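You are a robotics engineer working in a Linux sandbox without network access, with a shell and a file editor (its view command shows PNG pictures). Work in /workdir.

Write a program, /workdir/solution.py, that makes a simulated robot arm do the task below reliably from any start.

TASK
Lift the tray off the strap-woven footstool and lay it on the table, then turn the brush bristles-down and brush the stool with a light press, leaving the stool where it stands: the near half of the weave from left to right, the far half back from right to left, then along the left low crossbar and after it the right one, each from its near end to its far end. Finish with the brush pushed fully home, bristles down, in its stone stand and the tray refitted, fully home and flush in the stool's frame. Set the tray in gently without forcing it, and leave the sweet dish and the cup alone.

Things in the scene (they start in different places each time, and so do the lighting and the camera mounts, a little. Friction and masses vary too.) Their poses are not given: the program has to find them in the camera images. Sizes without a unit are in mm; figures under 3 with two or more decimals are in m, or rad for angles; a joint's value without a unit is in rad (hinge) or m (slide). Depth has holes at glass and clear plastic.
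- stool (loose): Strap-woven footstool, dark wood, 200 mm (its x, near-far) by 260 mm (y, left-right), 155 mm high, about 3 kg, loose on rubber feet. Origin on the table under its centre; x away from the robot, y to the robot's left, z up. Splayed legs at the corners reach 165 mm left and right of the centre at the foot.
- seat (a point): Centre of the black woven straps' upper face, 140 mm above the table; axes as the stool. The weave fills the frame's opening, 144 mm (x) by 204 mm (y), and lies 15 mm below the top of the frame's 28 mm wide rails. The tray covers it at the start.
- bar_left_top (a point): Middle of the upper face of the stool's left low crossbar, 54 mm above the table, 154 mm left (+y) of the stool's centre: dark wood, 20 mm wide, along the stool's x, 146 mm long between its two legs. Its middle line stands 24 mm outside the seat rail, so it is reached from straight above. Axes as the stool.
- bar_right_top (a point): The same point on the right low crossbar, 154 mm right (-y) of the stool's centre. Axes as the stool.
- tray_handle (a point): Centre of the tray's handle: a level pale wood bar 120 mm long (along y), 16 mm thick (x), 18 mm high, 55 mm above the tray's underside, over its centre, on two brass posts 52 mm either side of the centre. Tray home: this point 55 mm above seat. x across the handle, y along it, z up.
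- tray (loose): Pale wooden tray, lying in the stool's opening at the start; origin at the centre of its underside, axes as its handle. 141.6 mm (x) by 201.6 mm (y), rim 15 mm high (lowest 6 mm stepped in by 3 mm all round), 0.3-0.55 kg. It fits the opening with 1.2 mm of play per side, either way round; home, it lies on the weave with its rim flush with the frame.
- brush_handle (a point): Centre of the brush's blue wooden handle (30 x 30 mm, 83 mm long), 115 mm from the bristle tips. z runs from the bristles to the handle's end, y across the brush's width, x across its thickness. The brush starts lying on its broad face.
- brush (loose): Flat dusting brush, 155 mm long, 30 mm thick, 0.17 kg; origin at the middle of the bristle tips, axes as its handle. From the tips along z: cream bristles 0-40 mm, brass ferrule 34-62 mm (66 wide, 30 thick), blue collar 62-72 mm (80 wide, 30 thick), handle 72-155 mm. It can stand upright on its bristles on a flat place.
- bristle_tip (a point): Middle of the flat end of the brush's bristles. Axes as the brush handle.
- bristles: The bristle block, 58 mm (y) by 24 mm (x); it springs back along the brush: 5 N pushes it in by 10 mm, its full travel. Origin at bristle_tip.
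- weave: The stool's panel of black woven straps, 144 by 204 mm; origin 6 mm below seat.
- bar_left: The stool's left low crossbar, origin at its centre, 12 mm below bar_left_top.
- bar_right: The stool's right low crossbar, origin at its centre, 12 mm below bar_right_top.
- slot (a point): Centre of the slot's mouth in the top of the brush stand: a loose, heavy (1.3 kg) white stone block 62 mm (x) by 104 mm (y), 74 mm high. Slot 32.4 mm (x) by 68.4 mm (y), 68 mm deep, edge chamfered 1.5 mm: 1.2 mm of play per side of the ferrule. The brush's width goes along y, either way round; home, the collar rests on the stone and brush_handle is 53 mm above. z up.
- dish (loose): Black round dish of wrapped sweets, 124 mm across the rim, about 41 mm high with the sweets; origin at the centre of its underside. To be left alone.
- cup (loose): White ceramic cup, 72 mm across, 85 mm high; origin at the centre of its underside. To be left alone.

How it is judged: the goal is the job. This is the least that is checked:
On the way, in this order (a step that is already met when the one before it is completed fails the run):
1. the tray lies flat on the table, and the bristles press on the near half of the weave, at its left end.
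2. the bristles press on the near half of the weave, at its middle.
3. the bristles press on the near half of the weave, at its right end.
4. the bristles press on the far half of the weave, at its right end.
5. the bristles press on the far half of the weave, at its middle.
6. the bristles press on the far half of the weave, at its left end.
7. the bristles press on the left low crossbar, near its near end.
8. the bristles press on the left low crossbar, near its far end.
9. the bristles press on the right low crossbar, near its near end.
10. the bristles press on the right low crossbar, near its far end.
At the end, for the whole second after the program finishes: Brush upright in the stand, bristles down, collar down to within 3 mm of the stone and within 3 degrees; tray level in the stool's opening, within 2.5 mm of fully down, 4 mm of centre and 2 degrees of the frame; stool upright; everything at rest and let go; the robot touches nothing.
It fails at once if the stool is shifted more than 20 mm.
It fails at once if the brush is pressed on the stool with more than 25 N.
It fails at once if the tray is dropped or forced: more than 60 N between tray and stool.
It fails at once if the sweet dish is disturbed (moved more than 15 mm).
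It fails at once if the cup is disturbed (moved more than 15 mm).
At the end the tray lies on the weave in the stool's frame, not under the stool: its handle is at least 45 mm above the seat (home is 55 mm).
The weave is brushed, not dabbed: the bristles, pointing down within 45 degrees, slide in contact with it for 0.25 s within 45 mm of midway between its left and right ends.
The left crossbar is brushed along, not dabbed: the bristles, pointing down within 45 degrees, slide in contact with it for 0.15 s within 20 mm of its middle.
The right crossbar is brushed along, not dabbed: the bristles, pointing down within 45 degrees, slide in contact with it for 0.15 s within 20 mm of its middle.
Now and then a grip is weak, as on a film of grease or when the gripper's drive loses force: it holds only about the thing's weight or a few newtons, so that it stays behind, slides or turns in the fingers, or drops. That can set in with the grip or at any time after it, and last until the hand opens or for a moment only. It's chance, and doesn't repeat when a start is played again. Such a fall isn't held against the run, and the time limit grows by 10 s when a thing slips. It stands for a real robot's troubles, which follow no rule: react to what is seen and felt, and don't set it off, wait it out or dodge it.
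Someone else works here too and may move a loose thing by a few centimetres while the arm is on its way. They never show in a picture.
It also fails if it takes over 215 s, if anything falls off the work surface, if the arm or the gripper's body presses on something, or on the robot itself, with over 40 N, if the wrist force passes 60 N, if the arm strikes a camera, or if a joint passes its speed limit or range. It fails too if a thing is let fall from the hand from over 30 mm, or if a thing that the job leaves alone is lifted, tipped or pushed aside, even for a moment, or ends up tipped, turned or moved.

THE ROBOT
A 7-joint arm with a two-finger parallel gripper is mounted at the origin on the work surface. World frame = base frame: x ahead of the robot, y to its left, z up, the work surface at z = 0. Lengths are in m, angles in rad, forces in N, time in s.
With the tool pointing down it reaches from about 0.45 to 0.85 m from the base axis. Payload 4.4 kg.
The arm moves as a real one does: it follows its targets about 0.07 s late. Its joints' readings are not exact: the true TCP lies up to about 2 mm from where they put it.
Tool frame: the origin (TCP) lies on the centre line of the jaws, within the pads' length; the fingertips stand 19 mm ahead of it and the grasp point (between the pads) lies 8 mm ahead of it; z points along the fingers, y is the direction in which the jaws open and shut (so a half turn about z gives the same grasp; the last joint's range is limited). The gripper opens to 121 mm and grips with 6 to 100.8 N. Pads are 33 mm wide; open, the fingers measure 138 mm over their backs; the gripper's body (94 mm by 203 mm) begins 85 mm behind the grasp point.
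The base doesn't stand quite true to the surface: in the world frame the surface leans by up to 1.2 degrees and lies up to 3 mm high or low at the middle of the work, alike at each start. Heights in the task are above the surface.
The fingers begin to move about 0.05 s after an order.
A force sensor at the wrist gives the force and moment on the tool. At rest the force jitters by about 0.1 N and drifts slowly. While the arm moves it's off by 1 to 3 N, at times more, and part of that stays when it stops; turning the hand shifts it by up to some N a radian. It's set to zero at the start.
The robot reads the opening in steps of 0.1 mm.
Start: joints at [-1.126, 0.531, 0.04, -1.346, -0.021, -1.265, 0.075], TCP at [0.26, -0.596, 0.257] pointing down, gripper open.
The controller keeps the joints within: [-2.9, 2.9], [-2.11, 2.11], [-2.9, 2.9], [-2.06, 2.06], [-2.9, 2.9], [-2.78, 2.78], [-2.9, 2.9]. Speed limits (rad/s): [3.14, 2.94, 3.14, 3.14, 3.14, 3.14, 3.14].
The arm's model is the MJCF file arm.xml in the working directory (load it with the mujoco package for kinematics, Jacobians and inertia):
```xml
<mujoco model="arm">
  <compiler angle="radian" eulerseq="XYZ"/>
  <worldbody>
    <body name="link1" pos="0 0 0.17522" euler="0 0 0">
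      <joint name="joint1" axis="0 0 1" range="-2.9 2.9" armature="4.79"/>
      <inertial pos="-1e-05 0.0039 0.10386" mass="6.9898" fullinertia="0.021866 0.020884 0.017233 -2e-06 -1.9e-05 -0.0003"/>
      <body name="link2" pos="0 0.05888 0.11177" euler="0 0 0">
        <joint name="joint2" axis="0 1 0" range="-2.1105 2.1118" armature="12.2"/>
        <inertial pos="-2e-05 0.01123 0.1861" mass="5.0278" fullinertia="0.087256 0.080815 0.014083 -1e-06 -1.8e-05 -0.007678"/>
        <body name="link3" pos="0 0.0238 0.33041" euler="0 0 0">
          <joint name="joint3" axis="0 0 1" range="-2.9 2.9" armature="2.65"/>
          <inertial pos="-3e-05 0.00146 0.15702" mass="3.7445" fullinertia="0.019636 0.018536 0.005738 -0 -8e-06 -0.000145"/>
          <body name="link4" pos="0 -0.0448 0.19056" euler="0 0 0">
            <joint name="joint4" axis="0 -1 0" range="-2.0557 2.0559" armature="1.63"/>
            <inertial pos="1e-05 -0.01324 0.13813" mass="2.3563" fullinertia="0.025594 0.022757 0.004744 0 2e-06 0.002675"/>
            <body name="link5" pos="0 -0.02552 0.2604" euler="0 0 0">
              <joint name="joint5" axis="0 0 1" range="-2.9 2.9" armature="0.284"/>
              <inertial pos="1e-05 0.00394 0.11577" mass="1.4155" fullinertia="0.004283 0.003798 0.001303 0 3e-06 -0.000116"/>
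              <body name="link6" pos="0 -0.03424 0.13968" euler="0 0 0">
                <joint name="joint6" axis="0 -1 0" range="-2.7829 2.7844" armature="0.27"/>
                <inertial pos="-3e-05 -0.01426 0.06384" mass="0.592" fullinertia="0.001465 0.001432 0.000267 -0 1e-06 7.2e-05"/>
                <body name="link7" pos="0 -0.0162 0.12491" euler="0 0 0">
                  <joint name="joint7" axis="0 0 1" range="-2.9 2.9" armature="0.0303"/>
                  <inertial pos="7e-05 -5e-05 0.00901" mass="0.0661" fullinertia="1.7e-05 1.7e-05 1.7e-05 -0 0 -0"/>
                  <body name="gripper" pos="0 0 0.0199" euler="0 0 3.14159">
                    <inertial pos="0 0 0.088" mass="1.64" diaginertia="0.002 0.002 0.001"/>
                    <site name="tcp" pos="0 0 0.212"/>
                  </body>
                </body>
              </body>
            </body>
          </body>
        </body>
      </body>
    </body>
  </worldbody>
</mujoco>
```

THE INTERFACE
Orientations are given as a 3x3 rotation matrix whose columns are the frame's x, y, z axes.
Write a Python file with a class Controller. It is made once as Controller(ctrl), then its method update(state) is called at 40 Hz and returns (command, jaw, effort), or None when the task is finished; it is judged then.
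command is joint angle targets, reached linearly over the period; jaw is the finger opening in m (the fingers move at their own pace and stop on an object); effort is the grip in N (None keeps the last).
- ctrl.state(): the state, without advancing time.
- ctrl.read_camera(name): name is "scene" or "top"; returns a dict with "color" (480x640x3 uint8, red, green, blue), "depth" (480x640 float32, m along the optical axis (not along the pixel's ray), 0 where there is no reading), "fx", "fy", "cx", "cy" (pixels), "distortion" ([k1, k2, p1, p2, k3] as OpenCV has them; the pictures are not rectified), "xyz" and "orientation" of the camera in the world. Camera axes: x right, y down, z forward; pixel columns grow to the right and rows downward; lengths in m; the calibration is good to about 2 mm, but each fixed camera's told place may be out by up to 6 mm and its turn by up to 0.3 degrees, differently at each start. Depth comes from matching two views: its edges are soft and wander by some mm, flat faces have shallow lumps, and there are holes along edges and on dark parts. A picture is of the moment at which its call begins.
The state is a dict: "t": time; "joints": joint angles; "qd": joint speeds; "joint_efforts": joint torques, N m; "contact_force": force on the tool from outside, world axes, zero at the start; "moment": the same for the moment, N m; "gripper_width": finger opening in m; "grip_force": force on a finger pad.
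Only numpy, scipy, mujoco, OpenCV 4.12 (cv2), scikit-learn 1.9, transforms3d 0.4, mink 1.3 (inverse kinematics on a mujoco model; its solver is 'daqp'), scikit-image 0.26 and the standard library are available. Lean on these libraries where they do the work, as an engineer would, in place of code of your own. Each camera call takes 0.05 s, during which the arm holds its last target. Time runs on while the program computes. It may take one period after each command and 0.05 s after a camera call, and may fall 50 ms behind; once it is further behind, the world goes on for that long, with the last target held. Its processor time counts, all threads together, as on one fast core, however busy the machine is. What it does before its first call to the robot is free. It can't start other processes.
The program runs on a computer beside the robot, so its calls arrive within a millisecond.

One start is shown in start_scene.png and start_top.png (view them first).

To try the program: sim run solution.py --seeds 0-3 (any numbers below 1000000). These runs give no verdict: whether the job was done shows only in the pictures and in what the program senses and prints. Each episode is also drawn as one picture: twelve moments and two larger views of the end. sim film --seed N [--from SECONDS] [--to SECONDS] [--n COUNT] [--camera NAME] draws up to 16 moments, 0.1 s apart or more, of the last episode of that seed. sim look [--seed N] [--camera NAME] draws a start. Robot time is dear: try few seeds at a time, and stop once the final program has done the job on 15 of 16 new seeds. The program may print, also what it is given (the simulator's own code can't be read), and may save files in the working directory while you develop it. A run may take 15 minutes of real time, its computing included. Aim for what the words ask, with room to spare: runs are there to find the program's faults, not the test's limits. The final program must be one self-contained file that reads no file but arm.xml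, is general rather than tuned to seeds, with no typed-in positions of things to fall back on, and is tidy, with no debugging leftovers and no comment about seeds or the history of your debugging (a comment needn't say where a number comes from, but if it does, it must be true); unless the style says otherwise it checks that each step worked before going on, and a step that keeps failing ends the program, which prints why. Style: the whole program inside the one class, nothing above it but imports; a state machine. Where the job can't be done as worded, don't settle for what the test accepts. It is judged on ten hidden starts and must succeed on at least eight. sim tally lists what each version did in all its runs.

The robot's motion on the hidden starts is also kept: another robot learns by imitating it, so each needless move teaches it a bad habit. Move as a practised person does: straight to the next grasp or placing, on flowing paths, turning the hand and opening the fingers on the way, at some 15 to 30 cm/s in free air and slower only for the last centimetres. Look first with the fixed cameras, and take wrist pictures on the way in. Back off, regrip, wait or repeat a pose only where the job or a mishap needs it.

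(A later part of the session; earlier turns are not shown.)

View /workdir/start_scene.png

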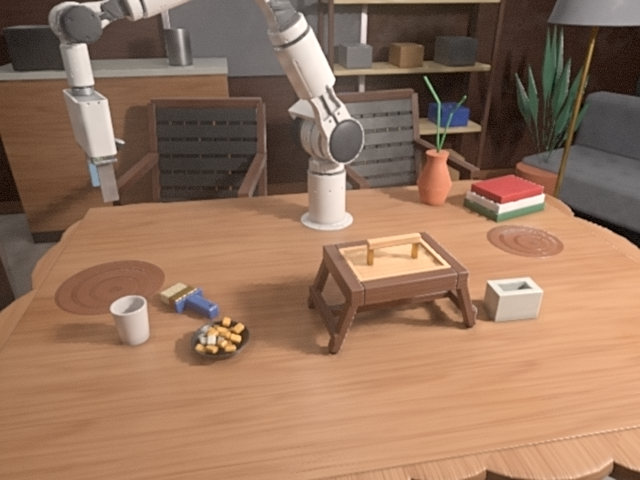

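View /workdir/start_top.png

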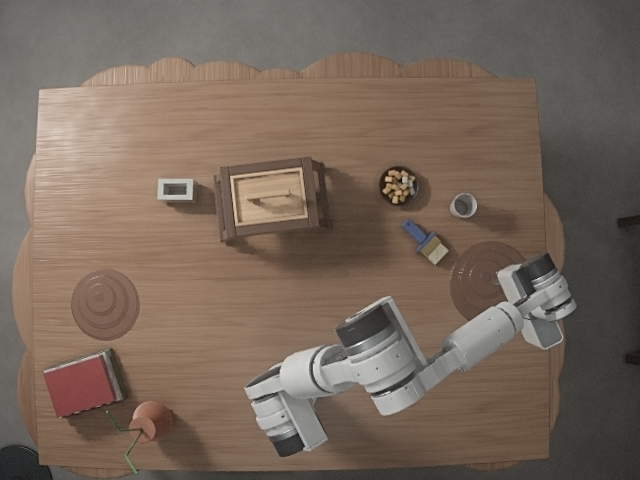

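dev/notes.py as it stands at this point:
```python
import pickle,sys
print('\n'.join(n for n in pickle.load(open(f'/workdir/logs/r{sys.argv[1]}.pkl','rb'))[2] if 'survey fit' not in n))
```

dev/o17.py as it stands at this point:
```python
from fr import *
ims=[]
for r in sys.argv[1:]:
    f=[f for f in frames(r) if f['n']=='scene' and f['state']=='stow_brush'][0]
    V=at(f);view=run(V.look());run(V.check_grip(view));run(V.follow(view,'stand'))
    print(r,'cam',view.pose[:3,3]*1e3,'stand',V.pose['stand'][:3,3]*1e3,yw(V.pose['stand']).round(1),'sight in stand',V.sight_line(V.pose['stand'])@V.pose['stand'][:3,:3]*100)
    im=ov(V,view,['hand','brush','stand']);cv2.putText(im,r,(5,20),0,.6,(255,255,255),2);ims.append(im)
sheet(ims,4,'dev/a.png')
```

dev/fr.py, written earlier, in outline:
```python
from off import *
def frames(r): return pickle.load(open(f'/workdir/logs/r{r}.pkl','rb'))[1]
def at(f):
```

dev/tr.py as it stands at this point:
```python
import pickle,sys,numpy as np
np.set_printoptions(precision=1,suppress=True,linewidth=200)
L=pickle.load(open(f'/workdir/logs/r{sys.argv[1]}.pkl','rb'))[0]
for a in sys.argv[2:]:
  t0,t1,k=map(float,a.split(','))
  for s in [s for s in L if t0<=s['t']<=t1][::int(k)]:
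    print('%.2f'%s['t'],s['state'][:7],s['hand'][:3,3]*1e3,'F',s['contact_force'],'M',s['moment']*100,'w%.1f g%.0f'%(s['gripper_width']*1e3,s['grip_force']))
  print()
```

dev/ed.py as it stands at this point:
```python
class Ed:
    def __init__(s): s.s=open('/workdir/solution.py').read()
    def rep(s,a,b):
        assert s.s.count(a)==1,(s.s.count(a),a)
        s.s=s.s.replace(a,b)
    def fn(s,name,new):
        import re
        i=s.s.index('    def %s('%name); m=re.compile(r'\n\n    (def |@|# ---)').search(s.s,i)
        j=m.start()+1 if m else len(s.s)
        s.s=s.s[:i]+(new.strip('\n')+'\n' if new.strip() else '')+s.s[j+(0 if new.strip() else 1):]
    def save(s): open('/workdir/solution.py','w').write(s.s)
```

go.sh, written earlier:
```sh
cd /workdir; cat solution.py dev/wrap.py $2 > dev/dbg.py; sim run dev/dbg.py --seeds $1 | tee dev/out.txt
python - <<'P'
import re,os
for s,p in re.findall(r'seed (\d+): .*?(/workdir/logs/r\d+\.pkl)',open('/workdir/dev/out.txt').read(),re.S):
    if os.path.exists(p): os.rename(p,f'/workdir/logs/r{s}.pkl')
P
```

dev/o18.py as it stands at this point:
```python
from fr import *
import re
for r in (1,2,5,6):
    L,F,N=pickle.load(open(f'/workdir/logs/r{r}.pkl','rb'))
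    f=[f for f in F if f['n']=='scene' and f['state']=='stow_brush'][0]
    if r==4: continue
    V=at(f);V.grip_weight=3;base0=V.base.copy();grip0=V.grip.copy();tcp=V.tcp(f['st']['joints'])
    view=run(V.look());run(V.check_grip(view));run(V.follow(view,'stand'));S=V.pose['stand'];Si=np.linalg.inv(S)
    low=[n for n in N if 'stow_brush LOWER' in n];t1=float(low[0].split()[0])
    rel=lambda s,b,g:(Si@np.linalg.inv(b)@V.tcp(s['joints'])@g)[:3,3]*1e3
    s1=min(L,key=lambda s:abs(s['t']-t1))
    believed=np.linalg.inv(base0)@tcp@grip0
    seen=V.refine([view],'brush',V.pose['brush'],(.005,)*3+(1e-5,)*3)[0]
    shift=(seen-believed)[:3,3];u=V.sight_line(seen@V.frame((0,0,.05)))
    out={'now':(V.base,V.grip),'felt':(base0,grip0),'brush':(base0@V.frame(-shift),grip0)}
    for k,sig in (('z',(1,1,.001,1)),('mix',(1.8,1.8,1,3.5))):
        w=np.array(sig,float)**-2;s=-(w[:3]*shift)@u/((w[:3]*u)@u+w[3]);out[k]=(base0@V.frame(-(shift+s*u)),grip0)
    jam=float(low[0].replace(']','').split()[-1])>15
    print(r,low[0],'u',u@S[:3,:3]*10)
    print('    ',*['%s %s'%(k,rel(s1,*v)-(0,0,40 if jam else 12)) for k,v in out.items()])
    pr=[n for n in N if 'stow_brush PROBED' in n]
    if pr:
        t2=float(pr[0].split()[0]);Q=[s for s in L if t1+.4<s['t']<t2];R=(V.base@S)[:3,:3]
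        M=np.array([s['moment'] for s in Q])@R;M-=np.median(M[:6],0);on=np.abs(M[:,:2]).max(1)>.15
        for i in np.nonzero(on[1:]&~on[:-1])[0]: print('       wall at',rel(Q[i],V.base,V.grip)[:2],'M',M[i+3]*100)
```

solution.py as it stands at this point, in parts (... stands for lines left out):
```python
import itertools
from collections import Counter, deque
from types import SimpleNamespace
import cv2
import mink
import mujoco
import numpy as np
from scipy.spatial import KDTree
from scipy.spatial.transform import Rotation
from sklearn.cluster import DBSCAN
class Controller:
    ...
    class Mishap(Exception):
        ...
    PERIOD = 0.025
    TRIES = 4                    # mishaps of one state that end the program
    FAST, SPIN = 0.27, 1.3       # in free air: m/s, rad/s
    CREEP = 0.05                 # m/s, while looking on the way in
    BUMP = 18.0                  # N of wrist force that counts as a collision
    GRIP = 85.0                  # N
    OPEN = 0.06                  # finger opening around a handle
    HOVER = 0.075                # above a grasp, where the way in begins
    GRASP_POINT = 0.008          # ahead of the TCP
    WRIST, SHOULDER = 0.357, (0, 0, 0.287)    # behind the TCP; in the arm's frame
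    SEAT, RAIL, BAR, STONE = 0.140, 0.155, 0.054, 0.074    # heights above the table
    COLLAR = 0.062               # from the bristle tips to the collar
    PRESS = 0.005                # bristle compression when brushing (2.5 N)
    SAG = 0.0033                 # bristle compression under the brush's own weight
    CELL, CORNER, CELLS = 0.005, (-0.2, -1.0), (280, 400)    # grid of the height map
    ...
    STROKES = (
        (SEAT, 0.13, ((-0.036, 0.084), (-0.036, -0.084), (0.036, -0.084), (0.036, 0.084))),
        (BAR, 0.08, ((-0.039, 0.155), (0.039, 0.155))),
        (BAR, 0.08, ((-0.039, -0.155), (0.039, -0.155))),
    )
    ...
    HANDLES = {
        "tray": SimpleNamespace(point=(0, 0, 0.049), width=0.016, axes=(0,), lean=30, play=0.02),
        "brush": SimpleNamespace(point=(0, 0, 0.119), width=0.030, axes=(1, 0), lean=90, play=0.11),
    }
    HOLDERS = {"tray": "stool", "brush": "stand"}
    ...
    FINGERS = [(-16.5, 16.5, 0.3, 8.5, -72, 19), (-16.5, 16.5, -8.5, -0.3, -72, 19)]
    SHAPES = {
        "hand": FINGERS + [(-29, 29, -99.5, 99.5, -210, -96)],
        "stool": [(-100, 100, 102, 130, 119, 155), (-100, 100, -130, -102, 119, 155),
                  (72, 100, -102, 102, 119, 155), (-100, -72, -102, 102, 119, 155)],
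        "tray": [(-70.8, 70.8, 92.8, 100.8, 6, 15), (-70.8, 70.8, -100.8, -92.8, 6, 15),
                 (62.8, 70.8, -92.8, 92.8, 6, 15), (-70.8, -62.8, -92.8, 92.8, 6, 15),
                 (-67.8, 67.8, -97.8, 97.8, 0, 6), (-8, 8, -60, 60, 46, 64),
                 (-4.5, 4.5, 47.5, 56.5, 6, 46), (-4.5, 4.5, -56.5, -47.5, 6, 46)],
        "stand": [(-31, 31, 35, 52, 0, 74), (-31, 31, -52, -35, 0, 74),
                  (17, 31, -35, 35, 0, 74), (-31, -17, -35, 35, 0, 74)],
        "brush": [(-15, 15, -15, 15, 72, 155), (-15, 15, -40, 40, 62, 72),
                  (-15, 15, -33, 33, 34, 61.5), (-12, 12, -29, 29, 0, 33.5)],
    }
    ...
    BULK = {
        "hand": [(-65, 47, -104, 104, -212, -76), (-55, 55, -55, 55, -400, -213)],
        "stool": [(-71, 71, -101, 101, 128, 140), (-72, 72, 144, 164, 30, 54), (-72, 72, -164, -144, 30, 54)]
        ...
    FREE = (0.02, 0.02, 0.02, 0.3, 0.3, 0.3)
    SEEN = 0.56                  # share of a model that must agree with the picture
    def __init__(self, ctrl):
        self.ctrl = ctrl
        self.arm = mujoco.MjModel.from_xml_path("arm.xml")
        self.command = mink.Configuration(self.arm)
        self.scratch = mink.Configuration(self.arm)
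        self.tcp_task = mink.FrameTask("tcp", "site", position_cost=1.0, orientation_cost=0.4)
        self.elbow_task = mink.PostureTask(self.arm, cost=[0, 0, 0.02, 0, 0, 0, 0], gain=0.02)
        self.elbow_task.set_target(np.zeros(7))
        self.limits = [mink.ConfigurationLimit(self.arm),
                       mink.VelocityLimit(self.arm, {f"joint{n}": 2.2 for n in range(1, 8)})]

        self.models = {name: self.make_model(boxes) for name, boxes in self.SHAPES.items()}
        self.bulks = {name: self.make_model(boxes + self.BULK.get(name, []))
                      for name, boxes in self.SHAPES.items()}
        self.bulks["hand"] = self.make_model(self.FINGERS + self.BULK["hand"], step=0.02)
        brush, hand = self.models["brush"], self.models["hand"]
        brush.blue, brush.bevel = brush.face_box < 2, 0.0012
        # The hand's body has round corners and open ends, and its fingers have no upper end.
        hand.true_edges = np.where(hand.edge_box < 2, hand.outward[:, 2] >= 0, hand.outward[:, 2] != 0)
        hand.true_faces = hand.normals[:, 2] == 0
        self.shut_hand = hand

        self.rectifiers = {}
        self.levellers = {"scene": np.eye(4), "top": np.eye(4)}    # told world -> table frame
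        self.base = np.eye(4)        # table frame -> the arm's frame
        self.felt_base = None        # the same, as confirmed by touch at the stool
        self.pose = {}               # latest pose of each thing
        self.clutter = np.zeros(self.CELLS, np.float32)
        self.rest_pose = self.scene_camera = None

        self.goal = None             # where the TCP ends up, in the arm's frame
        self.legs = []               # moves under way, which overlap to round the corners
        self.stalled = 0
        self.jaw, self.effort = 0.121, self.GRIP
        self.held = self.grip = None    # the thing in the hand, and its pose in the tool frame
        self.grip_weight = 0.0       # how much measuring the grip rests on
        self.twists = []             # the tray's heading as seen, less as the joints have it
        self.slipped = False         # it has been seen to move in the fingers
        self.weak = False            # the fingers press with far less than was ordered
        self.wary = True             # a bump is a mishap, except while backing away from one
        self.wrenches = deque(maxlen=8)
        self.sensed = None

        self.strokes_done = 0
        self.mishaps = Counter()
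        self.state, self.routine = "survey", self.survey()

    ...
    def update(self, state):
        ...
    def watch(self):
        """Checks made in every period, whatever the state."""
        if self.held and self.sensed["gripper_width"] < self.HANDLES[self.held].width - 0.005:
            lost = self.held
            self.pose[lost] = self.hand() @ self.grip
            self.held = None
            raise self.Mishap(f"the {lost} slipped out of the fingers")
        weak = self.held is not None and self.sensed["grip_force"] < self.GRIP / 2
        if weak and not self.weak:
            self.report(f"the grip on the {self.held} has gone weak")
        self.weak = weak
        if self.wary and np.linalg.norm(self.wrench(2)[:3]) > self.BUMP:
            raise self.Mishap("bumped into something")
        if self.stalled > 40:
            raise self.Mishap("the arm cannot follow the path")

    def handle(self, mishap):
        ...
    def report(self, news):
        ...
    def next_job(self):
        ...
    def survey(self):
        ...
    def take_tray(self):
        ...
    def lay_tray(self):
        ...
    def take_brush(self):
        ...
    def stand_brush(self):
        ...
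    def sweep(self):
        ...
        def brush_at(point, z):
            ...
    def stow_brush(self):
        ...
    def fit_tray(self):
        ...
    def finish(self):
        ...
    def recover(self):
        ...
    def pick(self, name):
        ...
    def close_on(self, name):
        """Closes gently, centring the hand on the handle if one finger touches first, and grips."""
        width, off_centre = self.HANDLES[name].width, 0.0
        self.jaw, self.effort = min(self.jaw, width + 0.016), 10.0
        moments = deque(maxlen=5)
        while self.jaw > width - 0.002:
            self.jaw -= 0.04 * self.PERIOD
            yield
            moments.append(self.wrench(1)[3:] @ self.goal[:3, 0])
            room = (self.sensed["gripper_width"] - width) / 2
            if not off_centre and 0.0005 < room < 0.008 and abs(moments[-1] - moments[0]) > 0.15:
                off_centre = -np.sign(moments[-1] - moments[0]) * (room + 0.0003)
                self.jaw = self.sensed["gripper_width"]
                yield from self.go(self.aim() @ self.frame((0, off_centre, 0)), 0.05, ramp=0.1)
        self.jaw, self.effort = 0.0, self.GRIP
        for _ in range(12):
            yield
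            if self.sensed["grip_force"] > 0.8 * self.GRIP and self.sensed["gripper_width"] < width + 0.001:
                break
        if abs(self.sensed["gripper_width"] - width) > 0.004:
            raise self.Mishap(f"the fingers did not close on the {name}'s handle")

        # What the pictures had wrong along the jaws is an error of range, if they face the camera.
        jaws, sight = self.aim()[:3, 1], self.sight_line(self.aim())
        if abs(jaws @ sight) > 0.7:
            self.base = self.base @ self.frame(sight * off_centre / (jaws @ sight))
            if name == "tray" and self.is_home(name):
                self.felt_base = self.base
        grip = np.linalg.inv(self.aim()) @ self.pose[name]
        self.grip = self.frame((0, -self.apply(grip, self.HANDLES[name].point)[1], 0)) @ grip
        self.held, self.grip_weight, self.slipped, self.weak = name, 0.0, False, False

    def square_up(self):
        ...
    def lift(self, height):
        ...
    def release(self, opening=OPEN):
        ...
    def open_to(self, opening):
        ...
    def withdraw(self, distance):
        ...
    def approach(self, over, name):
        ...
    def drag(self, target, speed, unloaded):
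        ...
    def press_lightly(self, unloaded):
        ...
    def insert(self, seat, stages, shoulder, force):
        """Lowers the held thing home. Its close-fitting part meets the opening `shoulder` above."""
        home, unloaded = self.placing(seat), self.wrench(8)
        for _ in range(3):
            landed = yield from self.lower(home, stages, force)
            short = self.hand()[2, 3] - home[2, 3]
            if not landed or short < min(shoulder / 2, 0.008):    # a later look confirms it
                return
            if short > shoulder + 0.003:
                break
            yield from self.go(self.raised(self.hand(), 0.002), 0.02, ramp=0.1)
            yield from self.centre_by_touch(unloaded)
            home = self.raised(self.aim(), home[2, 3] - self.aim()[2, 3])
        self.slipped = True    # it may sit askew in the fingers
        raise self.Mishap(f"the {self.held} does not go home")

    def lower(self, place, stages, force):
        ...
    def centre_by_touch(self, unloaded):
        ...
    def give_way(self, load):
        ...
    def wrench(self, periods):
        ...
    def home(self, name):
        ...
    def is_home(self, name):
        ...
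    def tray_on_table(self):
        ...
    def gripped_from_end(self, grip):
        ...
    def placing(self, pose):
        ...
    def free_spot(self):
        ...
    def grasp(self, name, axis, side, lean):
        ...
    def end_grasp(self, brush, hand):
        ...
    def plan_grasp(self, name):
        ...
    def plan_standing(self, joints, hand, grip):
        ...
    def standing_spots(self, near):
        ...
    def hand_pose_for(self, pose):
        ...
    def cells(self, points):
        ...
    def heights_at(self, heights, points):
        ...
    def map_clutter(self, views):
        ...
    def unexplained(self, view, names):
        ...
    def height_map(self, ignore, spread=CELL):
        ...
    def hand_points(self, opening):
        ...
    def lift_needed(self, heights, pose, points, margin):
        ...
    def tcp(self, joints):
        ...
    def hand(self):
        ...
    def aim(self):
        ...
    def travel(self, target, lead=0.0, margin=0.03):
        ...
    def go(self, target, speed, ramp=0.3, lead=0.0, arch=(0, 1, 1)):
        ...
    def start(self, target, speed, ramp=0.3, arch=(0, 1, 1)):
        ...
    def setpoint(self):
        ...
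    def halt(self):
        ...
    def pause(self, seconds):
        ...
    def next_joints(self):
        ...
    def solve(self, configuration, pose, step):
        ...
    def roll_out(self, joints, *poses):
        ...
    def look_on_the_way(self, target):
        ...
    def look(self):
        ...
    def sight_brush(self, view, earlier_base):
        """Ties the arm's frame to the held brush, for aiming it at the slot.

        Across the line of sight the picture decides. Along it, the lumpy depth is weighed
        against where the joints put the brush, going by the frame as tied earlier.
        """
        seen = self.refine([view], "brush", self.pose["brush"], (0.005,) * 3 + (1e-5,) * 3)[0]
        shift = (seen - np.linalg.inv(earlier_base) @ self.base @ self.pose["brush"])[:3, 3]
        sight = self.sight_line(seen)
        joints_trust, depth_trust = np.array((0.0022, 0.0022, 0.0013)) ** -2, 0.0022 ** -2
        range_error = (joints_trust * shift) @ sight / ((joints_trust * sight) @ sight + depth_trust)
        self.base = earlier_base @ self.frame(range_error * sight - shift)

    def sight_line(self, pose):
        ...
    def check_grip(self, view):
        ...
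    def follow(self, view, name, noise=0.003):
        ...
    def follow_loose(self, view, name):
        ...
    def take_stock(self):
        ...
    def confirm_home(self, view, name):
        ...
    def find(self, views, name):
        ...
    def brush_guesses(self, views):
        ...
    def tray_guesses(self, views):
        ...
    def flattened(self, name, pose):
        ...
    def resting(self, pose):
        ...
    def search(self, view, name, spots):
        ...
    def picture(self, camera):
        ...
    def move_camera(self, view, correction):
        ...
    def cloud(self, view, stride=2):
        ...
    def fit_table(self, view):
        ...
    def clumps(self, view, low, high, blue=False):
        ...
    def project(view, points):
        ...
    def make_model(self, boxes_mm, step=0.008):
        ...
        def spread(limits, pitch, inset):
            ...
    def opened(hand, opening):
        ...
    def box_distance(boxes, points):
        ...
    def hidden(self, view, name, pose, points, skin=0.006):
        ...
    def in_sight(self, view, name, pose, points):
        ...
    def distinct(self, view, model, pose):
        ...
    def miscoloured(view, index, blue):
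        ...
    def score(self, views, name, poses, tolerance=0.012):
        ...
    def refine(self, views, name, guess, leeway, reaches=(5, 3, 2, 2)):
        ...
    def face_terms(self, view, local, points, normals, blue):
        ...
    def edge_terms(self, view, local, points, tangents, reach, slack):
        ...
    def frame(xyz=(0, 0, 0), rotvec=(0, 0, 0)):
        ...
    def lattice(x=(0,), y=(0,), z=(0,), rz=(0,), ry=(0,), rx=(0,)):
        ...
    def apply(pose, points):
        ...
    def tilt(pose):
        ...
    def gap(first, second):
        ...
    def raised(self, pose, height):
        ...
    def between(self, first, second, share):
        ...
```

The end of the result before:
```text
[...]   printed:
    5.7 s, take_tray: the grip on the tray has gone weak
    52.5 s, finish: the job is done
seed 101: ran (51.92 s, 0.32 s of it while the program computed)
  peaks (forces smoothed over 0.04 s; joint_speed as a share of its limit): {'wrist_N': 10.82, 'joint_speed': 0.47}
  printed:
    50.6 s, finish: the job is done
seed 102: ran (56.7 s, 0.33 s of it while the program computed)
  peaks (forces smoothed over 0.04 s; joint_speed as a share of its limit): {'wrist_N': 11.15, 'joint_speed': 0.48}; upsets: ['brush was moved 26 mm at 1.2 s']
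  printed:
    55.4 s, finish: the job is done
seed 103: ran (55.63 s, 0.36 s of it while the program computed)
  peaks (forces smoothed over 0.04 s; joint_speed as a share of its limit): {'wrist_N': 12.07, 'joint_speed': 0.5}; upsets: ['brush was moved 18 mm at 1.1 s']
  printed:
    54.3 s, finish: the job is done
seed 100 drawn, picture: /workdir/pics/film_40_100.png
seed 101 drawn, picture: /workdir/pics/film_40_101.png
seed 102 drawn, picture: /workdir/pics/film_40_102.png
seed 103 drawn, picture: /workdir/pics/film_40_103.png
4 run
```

```bash
cd /workdir && sim film --seed 102 --from 36 --to 55 --n 16; sim film --seed 103 --from 36 --to 54 --n 16
```

```text
picture: /workdir/pics/part_0_102.png
picture: /workdir/pics/part_1_103.png
```

View /workdir/pics/part_0_102.png

View /workdir/pics/part_1_103.png

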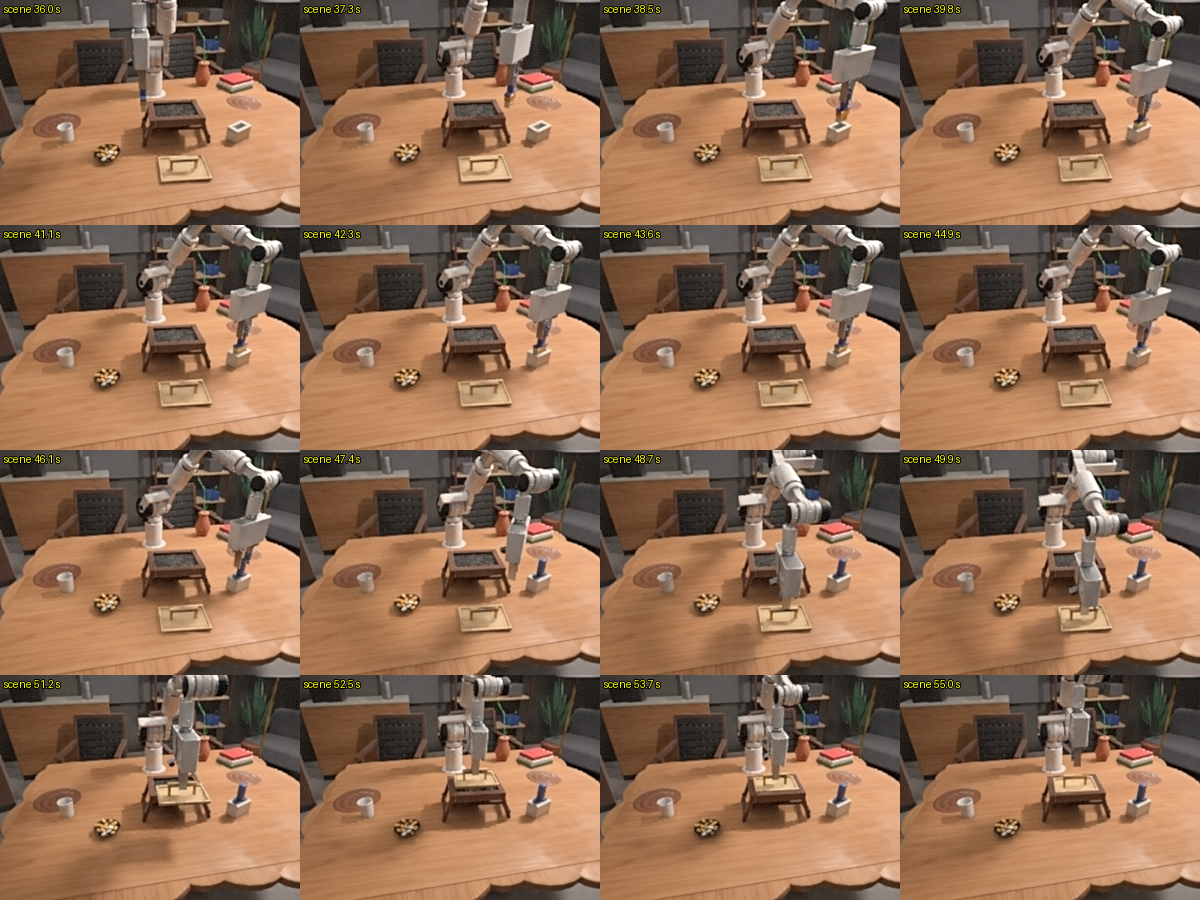

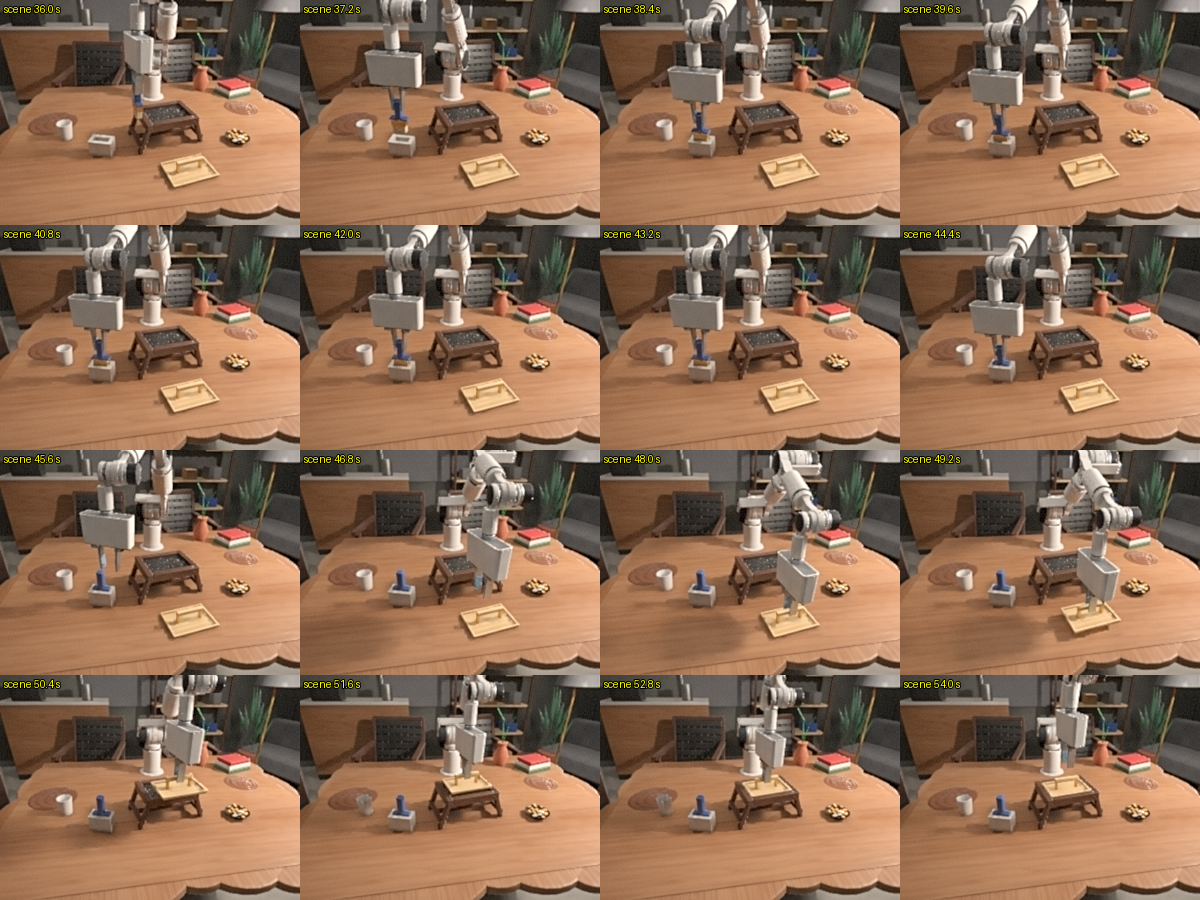

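```bash
cd /workdir/dev && bash go.sh 102,103 ; for n in 102 103; do python notes.py $n | grep -A1 "stow_brush\|sweep fit brush"|grep -v stool; done; sed -i "s/for r in (1,2,5,6)/for r in map(int,sys.argv[1:])/" o18.py;  OMP_NUM_THREADS=1 python o18.py 102 103 13 14 7 8; OMP_NUM_THREADS=1 python o17.py 102 103 13 14
```

```text
seed 102: ran (52.08 s, 0.2 s of it while the program computed)
  peaks (forces smoothed over 0.04 s; joint_speed as a share of its limit): {'wrist_N': 10.67, 'joint_speed': 0.48}; upsets: ['brush was moved 26 mm at 1.0 s']
  printed:
    /workdir/logs/r9176061.pkl
    50.8 s, finish: the job is done
seed 103: ran (55.63 s, 0.33 s of it while the program computed)
  peaks (forces smoothed over 0.04 s; joint_speed as a share of its limit): {'wrist_N': 11.89, 'joint_speed': 0.5}; upsets: ['brush was moved 18 mm at 1.0 s']
  printed:
    /workdir/logs/r15983506.pkl
    54.3 s, finish: the job is done
seed 102 drawn, picture: /workdir/pics/film_42_102.png
seed 103 drawn, picture: /workdir/pics/film_42_103.png
2 run
21.38 sweep fit brush d=[ 0.2  1.5 -1.8] a=0.0 q=0.82
21.38 sweep fit brush d=[ 0.2  2.3 -1.9] a=1.2 q=0.78
      grip [  1.6  -0.  128.8] tilt 180.0
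--
27.43 sweep fit brush d=[-0.  -0.3  1.2] a=0.0 q=0.77
27.43 sweep fit brush d=[0.  0.  1.2] a=0.3 q=0.79
      grip [  1.4  -0.  128.2] tilt 180.0
--
32.48 sweep fit brush d=[ 0.   0.4 -0.8] a=0.0 q=0.94
32.48 sweep fit brush d=[ 0.   0.2 -0.8] a=0.2 q=0.93
      grip [  1.5  -0.  128.4] tilt 180.0
--
35.70 ===== stow_brush
38.15 stow_brush fit hand d=[-3.3  0.7  1.9] a=0.0 q=0.80
38.23 stow_brush fit brush d=[ 0.7  0.3 -1.1] a=0.0 q=0.79
38.23 stow_brush fit brush d=[ 0.7  0.3 -1.1] a=0.0 q=0.78
      grip [  1.7  -0.  128.7] tilt 180.0
38.27 stow_brush fit brush d=[-0.1  0.8 -1.2] a=0.0 q=0.79
38.27 stow_brush SIGHT [ 0.5  0.3 -0.8]
38.30 stow_brush fit stand d=[-0.8  0.9 -0. ] a=0.3 q=0.92
38.33 stow_brush fit stand d=[ 0.2 -0.3 -0. ] a=0.0 q=0.92
40.98 stow_brush LOWER True off floor [ 0.  -0.1 -1.8]
      twists [-0.27]
21.57 sweep fit brush d=[ 0.1 -0.3 -2.3] a=0.0 q=0.83
21.57 sweep fit brush d=[ 0.3 -1.7 -2.2] a=1.1 q=0.82
      grip [  0.3   0.  129.3] tilt 180.0
--
27.57 sweep fit brush d=[ 0.  -0.2 -0.3] a=0.0 q=0.76
27.57 sweep fit brush d=[ 0.1 -0.3 -0.3] a=0.2 q=0.76
      grip [  0.4   0.  129.5] tilt 180.0
--
32.65 sweep fit brush d=[ 0.3 -1.6  0.4] a=0.0 q=0.75
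32.65 sweep fit brush d=[-0.   0.1  0. ] a=2.5 q=0.80
      grip [  1.    0.  129.3] tilt 180.0
--
35.88 ===== stow_brush
37.30 stow_brush fit hand d=[-2.6 -0.1 -1. ] a=0.0 q=0.84
37.38 stow_brush fit brush d=[ 0.5 -0.2  0.7] a=0.0 q=0.77
37.38 stow_brush fit brush d=[ 0.9 -0.3  0.6] a=0.2 q=0.77
      grip [  1.    0.  129.3] tilt 180.0
37.42 stow_brush fit brush d=[-1.3 -0.8 -0.4] a=0.0 q=0.76
37.42 stow_brush SIGHT [ 0.5 -0.6  0.8]
37.45 stow_brush fit stand d=[-0.3  0.3 -0. ] a=0.1 q=0.79
37.48 stow_brush fit stand d=[-0.2 -0.1 -0. ] a=0.1 q=0.83
38.92 stow_brush LOWER True off floor [ 0.1 -0.2 25.7]
42.98 stow_brush PROBED [-1.3  0.4 -0. ]
44.48 stow_brush LOWER True off floor [ 0.1 -0.  -1.9]
      twists [-0.28]
102 40.98 stow_brush LOWER True off floor [ 0.  -0.1 -1.8] u [-4.7  7.6 -4.5]
     now [-0.6 -0.2 -1. ] felt [ 2.  -2.2 -2.6] brush [-0.4  0.5 -2.2] z [-0.9  1.2 -2.6] mix [ 0.3 -0.6 -1.5]
103 38.92 stow_brush LOWER True off floor [ 0.1 -0.2 25.7] u [-7.9 -3.5 -5. ]
     now [-0.5  0.3 -3.1] felt [ 1.9  1.2 -2.1] brush [-1.5 -0.9 -3.4] z [ 0.6  0.  -2.1] mix [ 0.9  0.2 -1.9]
       wall at [1.4 0.3] M [-0.3 32.7  1.4]
       wall at [-5.1  0.4] M [  0.8 -30.4   2.5]
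       wall at [-1.9 -4.5] M [53.1  0.3  0.4]
       wall at [-1.9  5.1] M [-46.1   0.8   1.3]
13 41.83 stow_brush LOWER True off floor [-0.  -0.1 27.8] u [-8.5 -1.1 -5.2]
     now [ 0.1 -2.7 -2.7] felt [ 5.7 -2.8  0.2] brush [ 0.6 -2.5 -1.8] z [ 4.  -2.   0.2] mix [ 4.1 -2.   0.3]
       wall at [-6.3 -2.6] M [  1.7 -36.7  -2.1]
       wall at [-2.9 -5.8] M [61.9 -5.1 -0.2]
       wall at [-3.3  3.4] M [-71.9   9.8  -0.7]
14 39.49 stow_brush LOWER True off floor [ 0.1  0.  27.2] u [-7.1  5.3 -4.6]
     now [ 2.3 -1.6 -2.6] felt [ 4.8 -3.6 -1. ] brush [ 1.8 -1.  -1.8] z [ 3.  -1.8 -1. ] mix [ 3.7 -2.4 -0.5]
       wall at [ 3.1 -1. ] M [  3.3 -25.    2.1]
       wall at [-1.7 -2.2] M [  3.2 -21.9   1.9]
       wall at [-4.2 -1.1] M [  3.9 -19.7   2. ]
7 63.48 stow_brush LOWER True off floor [ 0.1  0.  -1.9] u [-7.1  5.6 -4.3]
     now [-1.3  0.5 -2.8] felt [-0.8 -1.6 -1.1] brush [-0.8  0.8 -2.6] z [ 1.6 -1.1 -1.1] mix [ 0.6 -0.3 -1.7]
8 42.23 stow_brush LOWER True off floor [ 0.1  0.  -0.2] u [-7.7  4.5 -4.5]
     now [-0.6  1.9 -2.7] felt [1.  0.4 1.7] brush [-2.1  1.4 -1.6] z [ 3.7 -2.   1.7] mix [ 1.4 -0.6  0.4]
102 cam [1440.9 -259.   671.2] stand [620.1 314.    0. ] 23.4 sight in stand [-43.7  70.6 -55.7]
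103 cam [1445.5 -275.4  646.3] stand [ 611.9 -344.3   -0. ] -19.2 sight in stand [-72.3 -32.1 -61.1]
13 cam [1410.2 -263.5  643.8] stand [ 616.4 -335.9   -0. ] -2.4 sight in stand [-77.1 -10.3 -62.8]
14 cam [1412.6 -251.6  678.3] stand [612.6 331.3  -0. ] 0.2 sight in stand [-66.5  48.8 -56.5]
```

```bash
cd /workdir/dev && cat > o19.py <<'E'
from fr import *
for r in sys.argv[1:]:
    L,F,N=pickle.load(open(f'/workdir/logs/r{r}.pkl','rb'))
    low=[n for n in N if 'stow_brush LOWER' in n][0];t1=float(low.split()[0]);pr=[n for n in N if 'stow_brush PROBED' in n]
    f=[f for f in F if f['state']=='stow_brush'][0];R=(f['base']@f['pose']['stand'])[:3,:3]
    print(r,low,pr[:1],'in stand',np.array([float(x) for x in pr[0].split('[')[1].strip(']').split()])@R if pr else '')
    W=lambda s:np.r_[s['contact_force']@R,s['moment']@R*100]
    u=np.mean([W(s) for s in L if t1-1.2<s['t']<t1-.9],0)
    for s in L:
        if t1-.16<s['t']<t1+.2: print('  %.2f'%s['t'],'%.1f'%(s['hand'][2,3]*1e3),W(s)-u)
E
OMP_NUM_THREADS=1 python o19.py 103 12 13 14;  python tr.py 102 39.3,40.3,2
```

```text
103 38.92 stow_brush LOWER True off floor [ 0.1 -0.2 25.7] ['42.98 stow_brush PROBED [-1.3  0.4 -0. ]'] in stand [-1.4 -0.  -0. ]
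  38.77 169.2 [-0.2 -0.2  0.3  0.3  0.1 -0. ]
  38.80 168.8 [-0.5 -0.1  0.9 -1.   0.9  0.3]
  38.83 168.4 [-0.7  0.4  0.6 -0.1  2.7 -1. ]
  38.85 168.0 [-0.4 -0.5  0.6 -0.6  1.9 -1.3]
  38.88 167.5 [-0.7 -0.3  0.7 -0.2  1.9 -1.4]
  38.90 167.2 [-1.5 -0.4  7.3 13.7 20.8  0.8]
  38.92 167.0 [-2.   0.2 12.6 48.9 38.1  3.7]
  38.95 167.0 [-1.7  0.4 13.3 58.2 30.4  3.1]
  38.98 167.0 [-1.6  0.1  9.3 42.8 29.9  2.9]
  39.00 167.1 [-0.9  0.   6.4 22.7 17.9  1.3]
  39.02 167.3 [-0.6  0.2  3.7 14.8  9.3  1.3]
  39.05 167.4 [ 0.  -0.2  1.2  5.2  1.   0.1]
  39.08 167.4 [-0.1 -0.3  0.  -0.3 -1.3 -0.4]
  39.10 167.6 [-0.2 -0.   0.1 -0.1  1.8 -0.7]
12 40.22 stow_brush LOWER True off floor [ 0.1 -0.2 25.4] ['45.27 stow_brush PROBED [-0.6 -5.2  0. ]'] in stand [-0.4 -5.2 -0. ]
  40.07 168.3 [-0.3  0.7 -0.3 -0.  -1.1  0.4]
  40.09 167.9 [-0.9  1.2  0.  -1.  -2.5  1.6]
  40.12 167.5 [-0.5  0.7 -0.2  0.7 -1.7  0.9]
  40.14 167.0 [-0.8  0.5 -0.   0.5 -0.9  0.4]
  40.17 166.6 [-0.3  0.6 -0.4 -1.  -1.   1.2]
  40.19 166.3 [-1.7  0.9  9.3 32.4 22.9  2.8]
  40.22 166.2 [-1.9  2.  14.8 63.1 23.7  3.7]
  40.24 166.2 [-1.8  2.  14.5 69.1 22.4  4.3]
  40.27 166.2 [-2.2  1.7 10.8 48.7 23.1  2.1]
  40.29 166.3 [-1.3  1.1  6.8 30.4 11.   2.2]
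  40.32 166.4 [-0.8  0.9  4.5 20.7  7.1  2.2]
  40.34 166.4 [-0.6  0.4  2.5  9.6 -0.8  1.5]
  40.37 166.5 [-0.   0.2  0.8 -0.  -8.   0.4]
  40.39 166.6 [-0.3  0.3 -0.8 -1.9 -2.3  0.5]
  40.42 166.7 [-0.6  0.4 -0.6 -1.   0.4  1. ]
13 41.83 stow_brush LOWER True off floor [-0.  -0.1 27.8] ['45.38 stow_brush PROBED [-3.3  1.6 -0. ]'] in stand [-3.4  1.5 -0. ]
  41.67 170.7 [-2.4  0.4 -0.   4.8 62.8 -4.2]
  41.70 170.4 [-2.4  0.6  0.2  4.1 57.6 -3.8]
  41.73 170.1 [-1.9  0.5  0.1  4.8 57.7 -3.6]
  41.75 169.8 [-1.9  0.8  0.5  3.3 55.1 -3.2]
  41.77 169.5 [-1.9  0.7  0.2  3.2 54.8 -3.5]
  41.80 169.1 [-1.8  0.2  1.3  5.  54.  -3.4]
  41.83 169.0 [-3.5  2.  11.5 41.3 90.5 -3.9]
  41.85 169.0 [-3.6  2.3 12.7 52.8 90.1 -5. ]
  41.88 169.0 [-3.4  2.5 11.  47.  88.6 -5.2]
  41.90 169.1 [-3.   1.6  6.9 31.2 82.2 -4.8]
  41.92 169.1 [-2.6  1.1  4.5 19.2 76.4 -5.1]
  41.95 169.1 [-1.9  0.8  3.1  4.1 65.7 -4.8]
  41.98 169.1 [-1.7  0.4  1.  -4.7 47.9 -3.3]
  42.00 169.2 [-1.4  0.2  0.  -6.3 37.2 -2.1]
  42.02 169.3 [-1.3  0.4 -0.3 -2.2 31.4 -1.8]
14 39.49 stow_brush LOWER True off floor [ 0.1  0.  27.2] ['43.49 stow_brush PROBED [-3.2  1.8 -0. ]'] in stand [-3.2  1.8 -0.1]
  39.34 171.5 [ 0.2  0.1  0.5  1.4  1.3 -0.3]
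  39.37 171.2 [ 0.6 -0.4  0.7  1.7  1.1  0.6]
  39.39 170.9 [ 0.1 -0.3  0.4  1.5  1.1 -0.5]
  39.42 170.5 [ 0.2 -0.4  0.6  1.2  1.1 -0.3]
  39.44 170.2 [ 0.1  0.2  0.2 -0.4  0.8  0.3]
  39.47 169.8 [ 0.  -0.1  0.5  1.2  1.7 -0.2]
  39.49 169.5 [-1.7  0.7 11.7 -0.4 45.6 -0. ]
  39.52 169.4 [ -0.8   0.6  14.4 -11.8  36.3  -0.4]
  39.54 169.5 [ -0.6   0.3  10.  -13.1  26.   -0.5]
  39.57 169.5 [-0.3  0.1  6.5 -8.2 16.1 -1.2]
  39.59 169.5 [ 0.1  0.3  5.1 -5.9 12.  -0.3]
  39.62 169.5 [ 0.5  0.1  3.5 -5.2  4.2 -0.6]
  39.64 169.6 [ 0.9 -0.1  1.6 -0.4 -6.2  0.2]
  39.67 169.6 [ 0.7  0.1  0.3  1.5 -1.5 -0.9]
39.30 stow_br [618.7 312.8 176. ] F [ 0.1  0.1 -0.8] M [ 1.7 -3.5  0.2] w29.8 g85
39.35 stow_br [618.7 312.8 173.7] F [ 0.4  0.2 -0.9] M [ 1.3 -3.2  0.3] w29.8 g85
39.40 stow_br [618.6 312.7 172. ] F [-0.1 -0.5 -1.7] M [ 2.  -1.8  0.3] w29.8 g85
39.45 stow_br [618.5 312.8 170.9] F [ 0.1  0.1 -1.7] M [ 1.5 -1.7  0.2] w29.8 g85
39.50 stow_br [618.6 312.9 170.2] F [-0.3  0.6 -1.5] M [ 2.2 -2.2  0.1] w29.8 g85
39.55 stow_br [618.6 313.1 169.6] F [-0.2  0.5 -1.3] M [ 3.1 -3.2  0.2] w29.8 g85
39.60 stow_br [618.7 313.2 169. ] F [-0.   0.6 -1.8] M [ 1.9 -2.8 -0.5] w29.8 g85
39.65 stow_br [618.7 313.2 168.2] F [ 0.2 -0.1 -1.5] M [ 2.9 -2.8  0.1] w29.8 g85
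39.70 stow_br [618.6 313.2 167.4] F [-0.2  0.2 -1.6] M [ 2.  -2.3 -0.3] w29.8 g85
39.75 stow_br [618.6 313.2 166.6] F [ 0.4  0.4 -0.5] M [-5.2 19.  -1.3] w29.8 g85
39.80 stow_br [618.4 313.2 165.7] F [-0.3  0.2 -1.1] M [-1.2  2.2  0.2] w29.8 g85
39.85 stow_br [618.5 313.2 164.7] F [ 0.1 -0.2 -1.1] M [-2.6  6.8  0.1] w29.8 g85
39.90 stow_br [618.4 313.2 163.8] F [-0.  -0.1 -1.1] M [-1.9  6.5 -0.8] w29.8 g85
39.95 stow_br [618.5 313.2 162.9] F [ 0.1 -0.3 -1.3] M [-4.2 10.9 -0.7] w29.8 g85
40.00 stow_br [618.5 313.2 161.7] F [ 0.3 -0.9 -1. ] M [-5.9 15.6 -2. ] w29.8 g85
40.05 stow_br [618.4 313.2 160.2] F [-0.2 -0.8 -1.5] M [-5.7 15.1 -1.7] w29.8 g85
40.10 stow_br [618.5 313.2 158.5] F [-0.5 -0.2 -1.7] M [-4.4 12.9 -2.5] w29.8 g85
40.15 stow_br [618.5 313.2 156.8] F [-0.3 -0.1 -1.4] M [-4.3 11.1 -1.6] w29.8 g85
40.20 stow_br [618.5 313.2 155.1] F [-0.6 -0.1 -1.9] M [-3.2  9.9 -1.4] w29.8 g85
40.25 stow_br [618.5 313.1 153.4] F [-0.8 -1.2 -1.7] M [-3.  11.  -2.2] w29.8 g85
40.30 stow_br [618.5 313.1 151.8] F [-0.5 -0.9 -1.7] M [-4.8 12.4 -0.9] w29.8 g85
```

```bash
cd /workdir/dev && cat > o20.py <<'E'
from fr import *
def rep(V,sc,tp,tag):
    S=V.pose['stand'];o=[]
    for vs in ([sc],[tp],[sc,tp]):
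        p=S
        for _ in range(2): p,q=V.refine(vs,'stand',p,V.resting(p),(4,3,2,2))
        o.append('%s yaw %5.1f q%.2f'%((np.linalg.inv(S)@p)[:2,3]*1e3,yw(p)-yw(S),q))
    print(tag,'%.1f'%yw(S),*o,sep=' | ')
for k in range(12):
    V,_,_=surveyed(k);rep(V,V.picture('scene'),V.picture('top'),k)
for r in (12,13,14,15,102,103):
    F=frames(r);V=Controller(C({'scene':F[0]['raw'],'top':F[1]['raw'],'st':F[0]['st']}));V.sensed=F[0]['st'];V.command.update(V.sensed['joints']);V.goal=V.tcp(V.sensed['joints']);run(V.survey())
    rep(V,V.picture('scene'),V.picture('top'),r)
    o=[]
    for f in F[2:]:
        if f['n']=='scene' and f['state'] not in('finish',) and f['st']['t']<39:
            V.ctrl.d['scene']=f['raw'];p=V.pose['stand']
            p,q=V.refine([V.picture('scene')],'stand',p,V.resting(p),(4,3,2,2));o.append('%.1f(%.1f)'%(yw(p)-yw(V.pose['stand']),(np.linalg.inv(V.pose['stand'])@p)[0,3]*1e3))
    print('     later',*o)
E
OMP_NUM_THREADS=1 python o20.py
```

```text
0 | -15.3 | [-0. -0.] yaw  -0.0 q0.91 | [-1.1 -1.1] yaw   0.1 q0.90 | [-0.5 -0.4] yaw   0.0 q0.91
1 | -3.0 | [0. 0.] yaw  -0.0 q0.86 | [ 2.9 -2.1] yaw   1.0 q0.90 | [ 1.8 -1.5] yaw   0.6 q0.88
2 | 16.1 | [-0.2  0.7] yaw  -0.2 q0.92 | [-0.3 -1.5] yaw  -0.4 q0.86 | [-0.1 -0.5] yaw  -0.1 q0.89
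3 | 6.3 | [ 0. -0.] yaw   0.0 q0.94 | [-0.4 -1.6] yaw  -0.3 q0.90 | [-0.2 -0.4] yaw   0.1 q0.93
4 | 20.5 | [0. 0.] yaw  -0.0 q0.85 | [ 2.  -0.4] yaw   0.5 q0.92 | [ 1.2 -0.8] yaw  -0.0 q0.87
5 | -6.4 | [ 0. -0.] yaw  -0.0 q0.92 | [1.7 0.6] yaw  -0.3 q0.81 | [1.1 0.3] yaw   0.2 q0.87
6 | 13.3 | [-0.  0.] yaw  -0.0 q0.92 | [0.4 1.6] yaw  -0.1 q0.85 | [0.2 0.8] yaw  -0.0 q0.90
7 | 1.8 | [-0.1  0. ] yaw  -0.0 q0.87 | [-0.  -2.2] yaw   0.6 q0.91 | [ 0.5 -1. ] yaw   0.5 q0.87
8 | -3.5 | [0. 0.] yaw  -0.0 q0.93 | [ 0.8 -0.3] yaw  -0.1 q0.92 | [ 0.6 -0.2] yaw   0.0 q0.91
9 | 13.8 | [ 0. -0.] yaw  -0.0 q0.91 | [ 1.7 -3.9] yaw  -1.0 q0.78 | [ 1.3 -2. ] yaw  -0.3 q0.85
10 | 13.2 | [-0.  0.] yaw  -0.0 q0.89 | [3.6 0.5] yaw  -0.0 q0.92 | [ 2.3 -0.8] yaw  -0.3 q0.88
11 | 20.5 | [-0.  0.] yaw   0.0 q0.89 | [0.5 2.2] yaw  -0.6 q0.91 | [0.2 1.1] yaw  -0.5 q0.90
12 | -2.3 | [-0.  -0.2] yaw   0.1 q0.89 | [ 3.8 -1.1] yaw   0.6 q0.91 | [ 2.1 -0.1] yaw   0.9 q0.87
     later -0.3(-0.4) 0.2(-0.3) -0.4(-0.3) -0.2(-0.4) 0.0(-0.2) -0.2(-0.2) -0.2(-0.4) -0.0(-0.3) -0.2(-0.4)
13 | -2.4 | [-0.  0.] yaw   0.0 q0.89 | [ 1.7 -1.9] yaw  -2.0 q0.84 | [ 1.2 -0.4] yaw  -1.1 q0.89
     later 0.2(-0.1) -1.5(0.7) 0.0(-0.2) -1.1(-1.6) -0.5(0.2) 0.0(-0.6) -0.2(-0.0) -0.3(-0.4)
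14 | 0.2 | [-0.  0.] yaw   0.0 q0.91 | [ 1.  -1.6] yaw   0.1 q0.91 | [ 0.9 -1.1] yaw   0.4 q0.89
     later -0.1(0.0) -0.3(-0.1) -0.1(-0.0) -0.0(0.2) -0.1(0.1) 0.0(0.2) 0.0(0.2) -0.1(0.1) -0.0(-0.2)
15 | 16.9 | [-0. -0.] yaw  -0.0 q0.91 | [-0.6 -0.9] yaw   1.4 q0.91 | [-0.3 -0.4] yaw   0.5 q0.90
     later 0.2(0.1) -0.2(-0.2) -0.1(-0.3) 0.0(0.1) 0.1(-0.2) 0.1(-0.2) -0.0(-0.2) 0.3(0.0) 0.2(-0.1)
102 | 23.4 | [-0.  0.] yaw  -0.0 q0.92 | [ 0.7 -1.6] yaw  -0.5 q0.86 | [ 0.5 -0.8] yaw  -0.1 q0.91
     later -0.2(-0.3) -0.1(-0.2) -0.1(-0.0) -0.1(-0.0) 0.1(-0.1) 0.0(-0.0) -0.1(-0.1) 0.0(-0.1) -0.3(-0.2)
103 | -19.2 | [-0.  0.] yaw   0.0 q0.80 | [-3.1  7. ] yaw   1.8 q0.86 | [-1.9  0.3] yaw   0.5 q0.72
     later -0.2(-0.3) -0.1(-0.4) -0.2(-0.3) -0.1(-0.4) 0.2(-0.4) 0.1(-0.3) 0.1(-0.6) 0.2(-0.5) 0.1(-0.5)
```

```bash
cd /workdir/dev && python - <<'E'
import pickle,numpy as np
for r in (0,1,2,4,5,7,8,9,12,13,14,15,102,103):
    L=pickle.load(open(f'/workdir/logs/r{r}.pkl','rb'))[0]
    g=np.array([s['grip_force'] for s in L]);top=np.percentile(g,80)
    held=np.array([g[max(0,i-4)]>.8*top and g[min(len(g)-1,i+4)]>3 and g[i]>3 for i in range(len(g))])
    print(r,round(top),[(round(L[i]['t'],2),int(g[i])) for i in np.nonzero(held&(g<.93*top))[0]][:12])
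E
```

```text
0 70 []
1 70 []
2 70 []
4 70 [(13.71, 32), (13.73, 23), (13.76, 21), (13.78, 20)]
5 70 []
7 85 [(22.94, 5), (22.97, 5), (22.99, 5), (23.02, 5), (42.3, 69), (42.33, 61), (42.35, 58), (42.38, 57), (42.4, 57)]
8 85 []
9 85 []
12 85 []
13 85 []
14 85 []
15 85 []
102 85 []
103 85 []
```

```bash
cd /workdir/dev && python - <<'E'
from ed import Ed
e=Ed()
e.rep('self.sensed["grip_force"] < self.GRIP / 2','self.sensed["grip_force"] < 0.85 * self.GRIP')
e.rep('self.sensed["grip_force"] > 0.8 * self.GRIP','self.sensed["grip_force"] > 0.9 * self.GRIP')
e.rep("# the fingers press with far less than was ordered","# the fingers press with less than was ordered")
e.rep("** -2, 0.0022 ** -2","** -2, 0.0028 ** -2")
e.rep("""                break
            yield from self.go(self.raised(self.hand(), 0.002)""","""                break
            self.report(f"the {self.held} has met the rim; feeling for the opening")
            yield from self.go(self.raised(self.hand(), 0.002)""")
e.save()
E
cd ..; md5sum solution.py; sim run solution.py --seeds 200-203; sim run solution.py --seeds 204-207
```

```text
104cbb6a9a2babd0bebee8afa053158b  solution.py
seed 200: ran (52.18 s, 0.36 s of it while the program computed)
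  peaks (forces smoothed over 0.04 s; joint_speed as a share of its limit): {'wrist_N': 12.34, 'joint_speed': 0.51}
  printed:
    50.9 s, finish: the job is done
seed 201: ran (51.91 s, 0.43 s of it while the program computed)
  peaks (forces smoothed over 0.04 s; joint_speed as a share of its limit): {'wrist_N': 11.32, 'joint_speed': 0.51}
  printed:
    50.6 s, finish: the job is done
seed 202: ran (51.22 s, 0.47 s of it while the program computed)
  peaks (forces smoothed over 0.04 s; joint_speed as a share of its limit): {'wrist_N': 11.72, 'joint_speed': 0.59}
  printed:
    49.9 s, finish: the job is done
seed 203: ran (52.51 s, 0.33 s of it while the program computed)
  peaks (forces smoothed over 0.04 s; joint_speed as a share of its limit): {'wrist_N': 11.82, 'joint_speed': 0.58}; upsets: ['brush was moved 23 mm at 11.5 s']
  printed:
    51.2 s, finish: the job is done
seed 200 drawn, picture: /workdir/pics/film_46_200.png
seed 201 drawn, picture: /workdir/pics/film_46_201.png
seed 202 drawn, picture: /workdir/pics/film_46_202.png
seed 203 drawn, picture: /workdir/pics/film_46_203.png
4 run
seed 204: ran (56.58 s, 0.36 s of it while the program computed)
  peaks (forces smoothed over 0.04 s; joint_speed as a share of its limit): {'wrist_N': 11.1, 'joint_speed': 0.53}
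  printed:
    39.8 s, stow_brush: the brush has met the rim; feeling for the opening
    55.3 s, finish: the job is done
seed 205: ran (52.7 s, 0.35 s of it while the program computed)
  peaks (forces smoothed over 0.04 s; joint_speed as a share of its limit): {'wrist_N': 10.99, 'joint_speed': 0.53}; upsets: ['brush was moved 21 mm at 11.5 s']
  printed:
    51.4 s, finish: the job is done
seed 206: ran (53.5 s, 0.38 s of it while the program computed)
  peaks (forces smoothed over 0.04 s; joint_speed as a share of its limit): {'wrist_N': 10.67, 'joint_speed': 0.59}; upsets: ['brush was moved 22 mm at 11.6 s']
  printed:
    52.2 s, finish: the job is done
seed 207: ran (54.65 s, 0.62 s of it while the program computed)
  peaks (forces smoothed over 0.04 s; joint_speed as a share of its limit): {'wrist_N': 43.8, 'joint_speed': 0.52}; upsets: ['brush was moved 16 mm at 1.0 s']
  printed:
    13.0 s, take_brush: bumped into something
    53.4 s, finish: the job is done
seed 204 drawn, picture: /workdir/pics/film_50_204.png
seed 205 drawn, picture: /workdir/pics/film_50_205.png
seed 206 drawn, picture: /workdir/pics/film_50_206.png
seed 207 drawn, picture: /workdir/pics/film_50_207.png
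4 run
```

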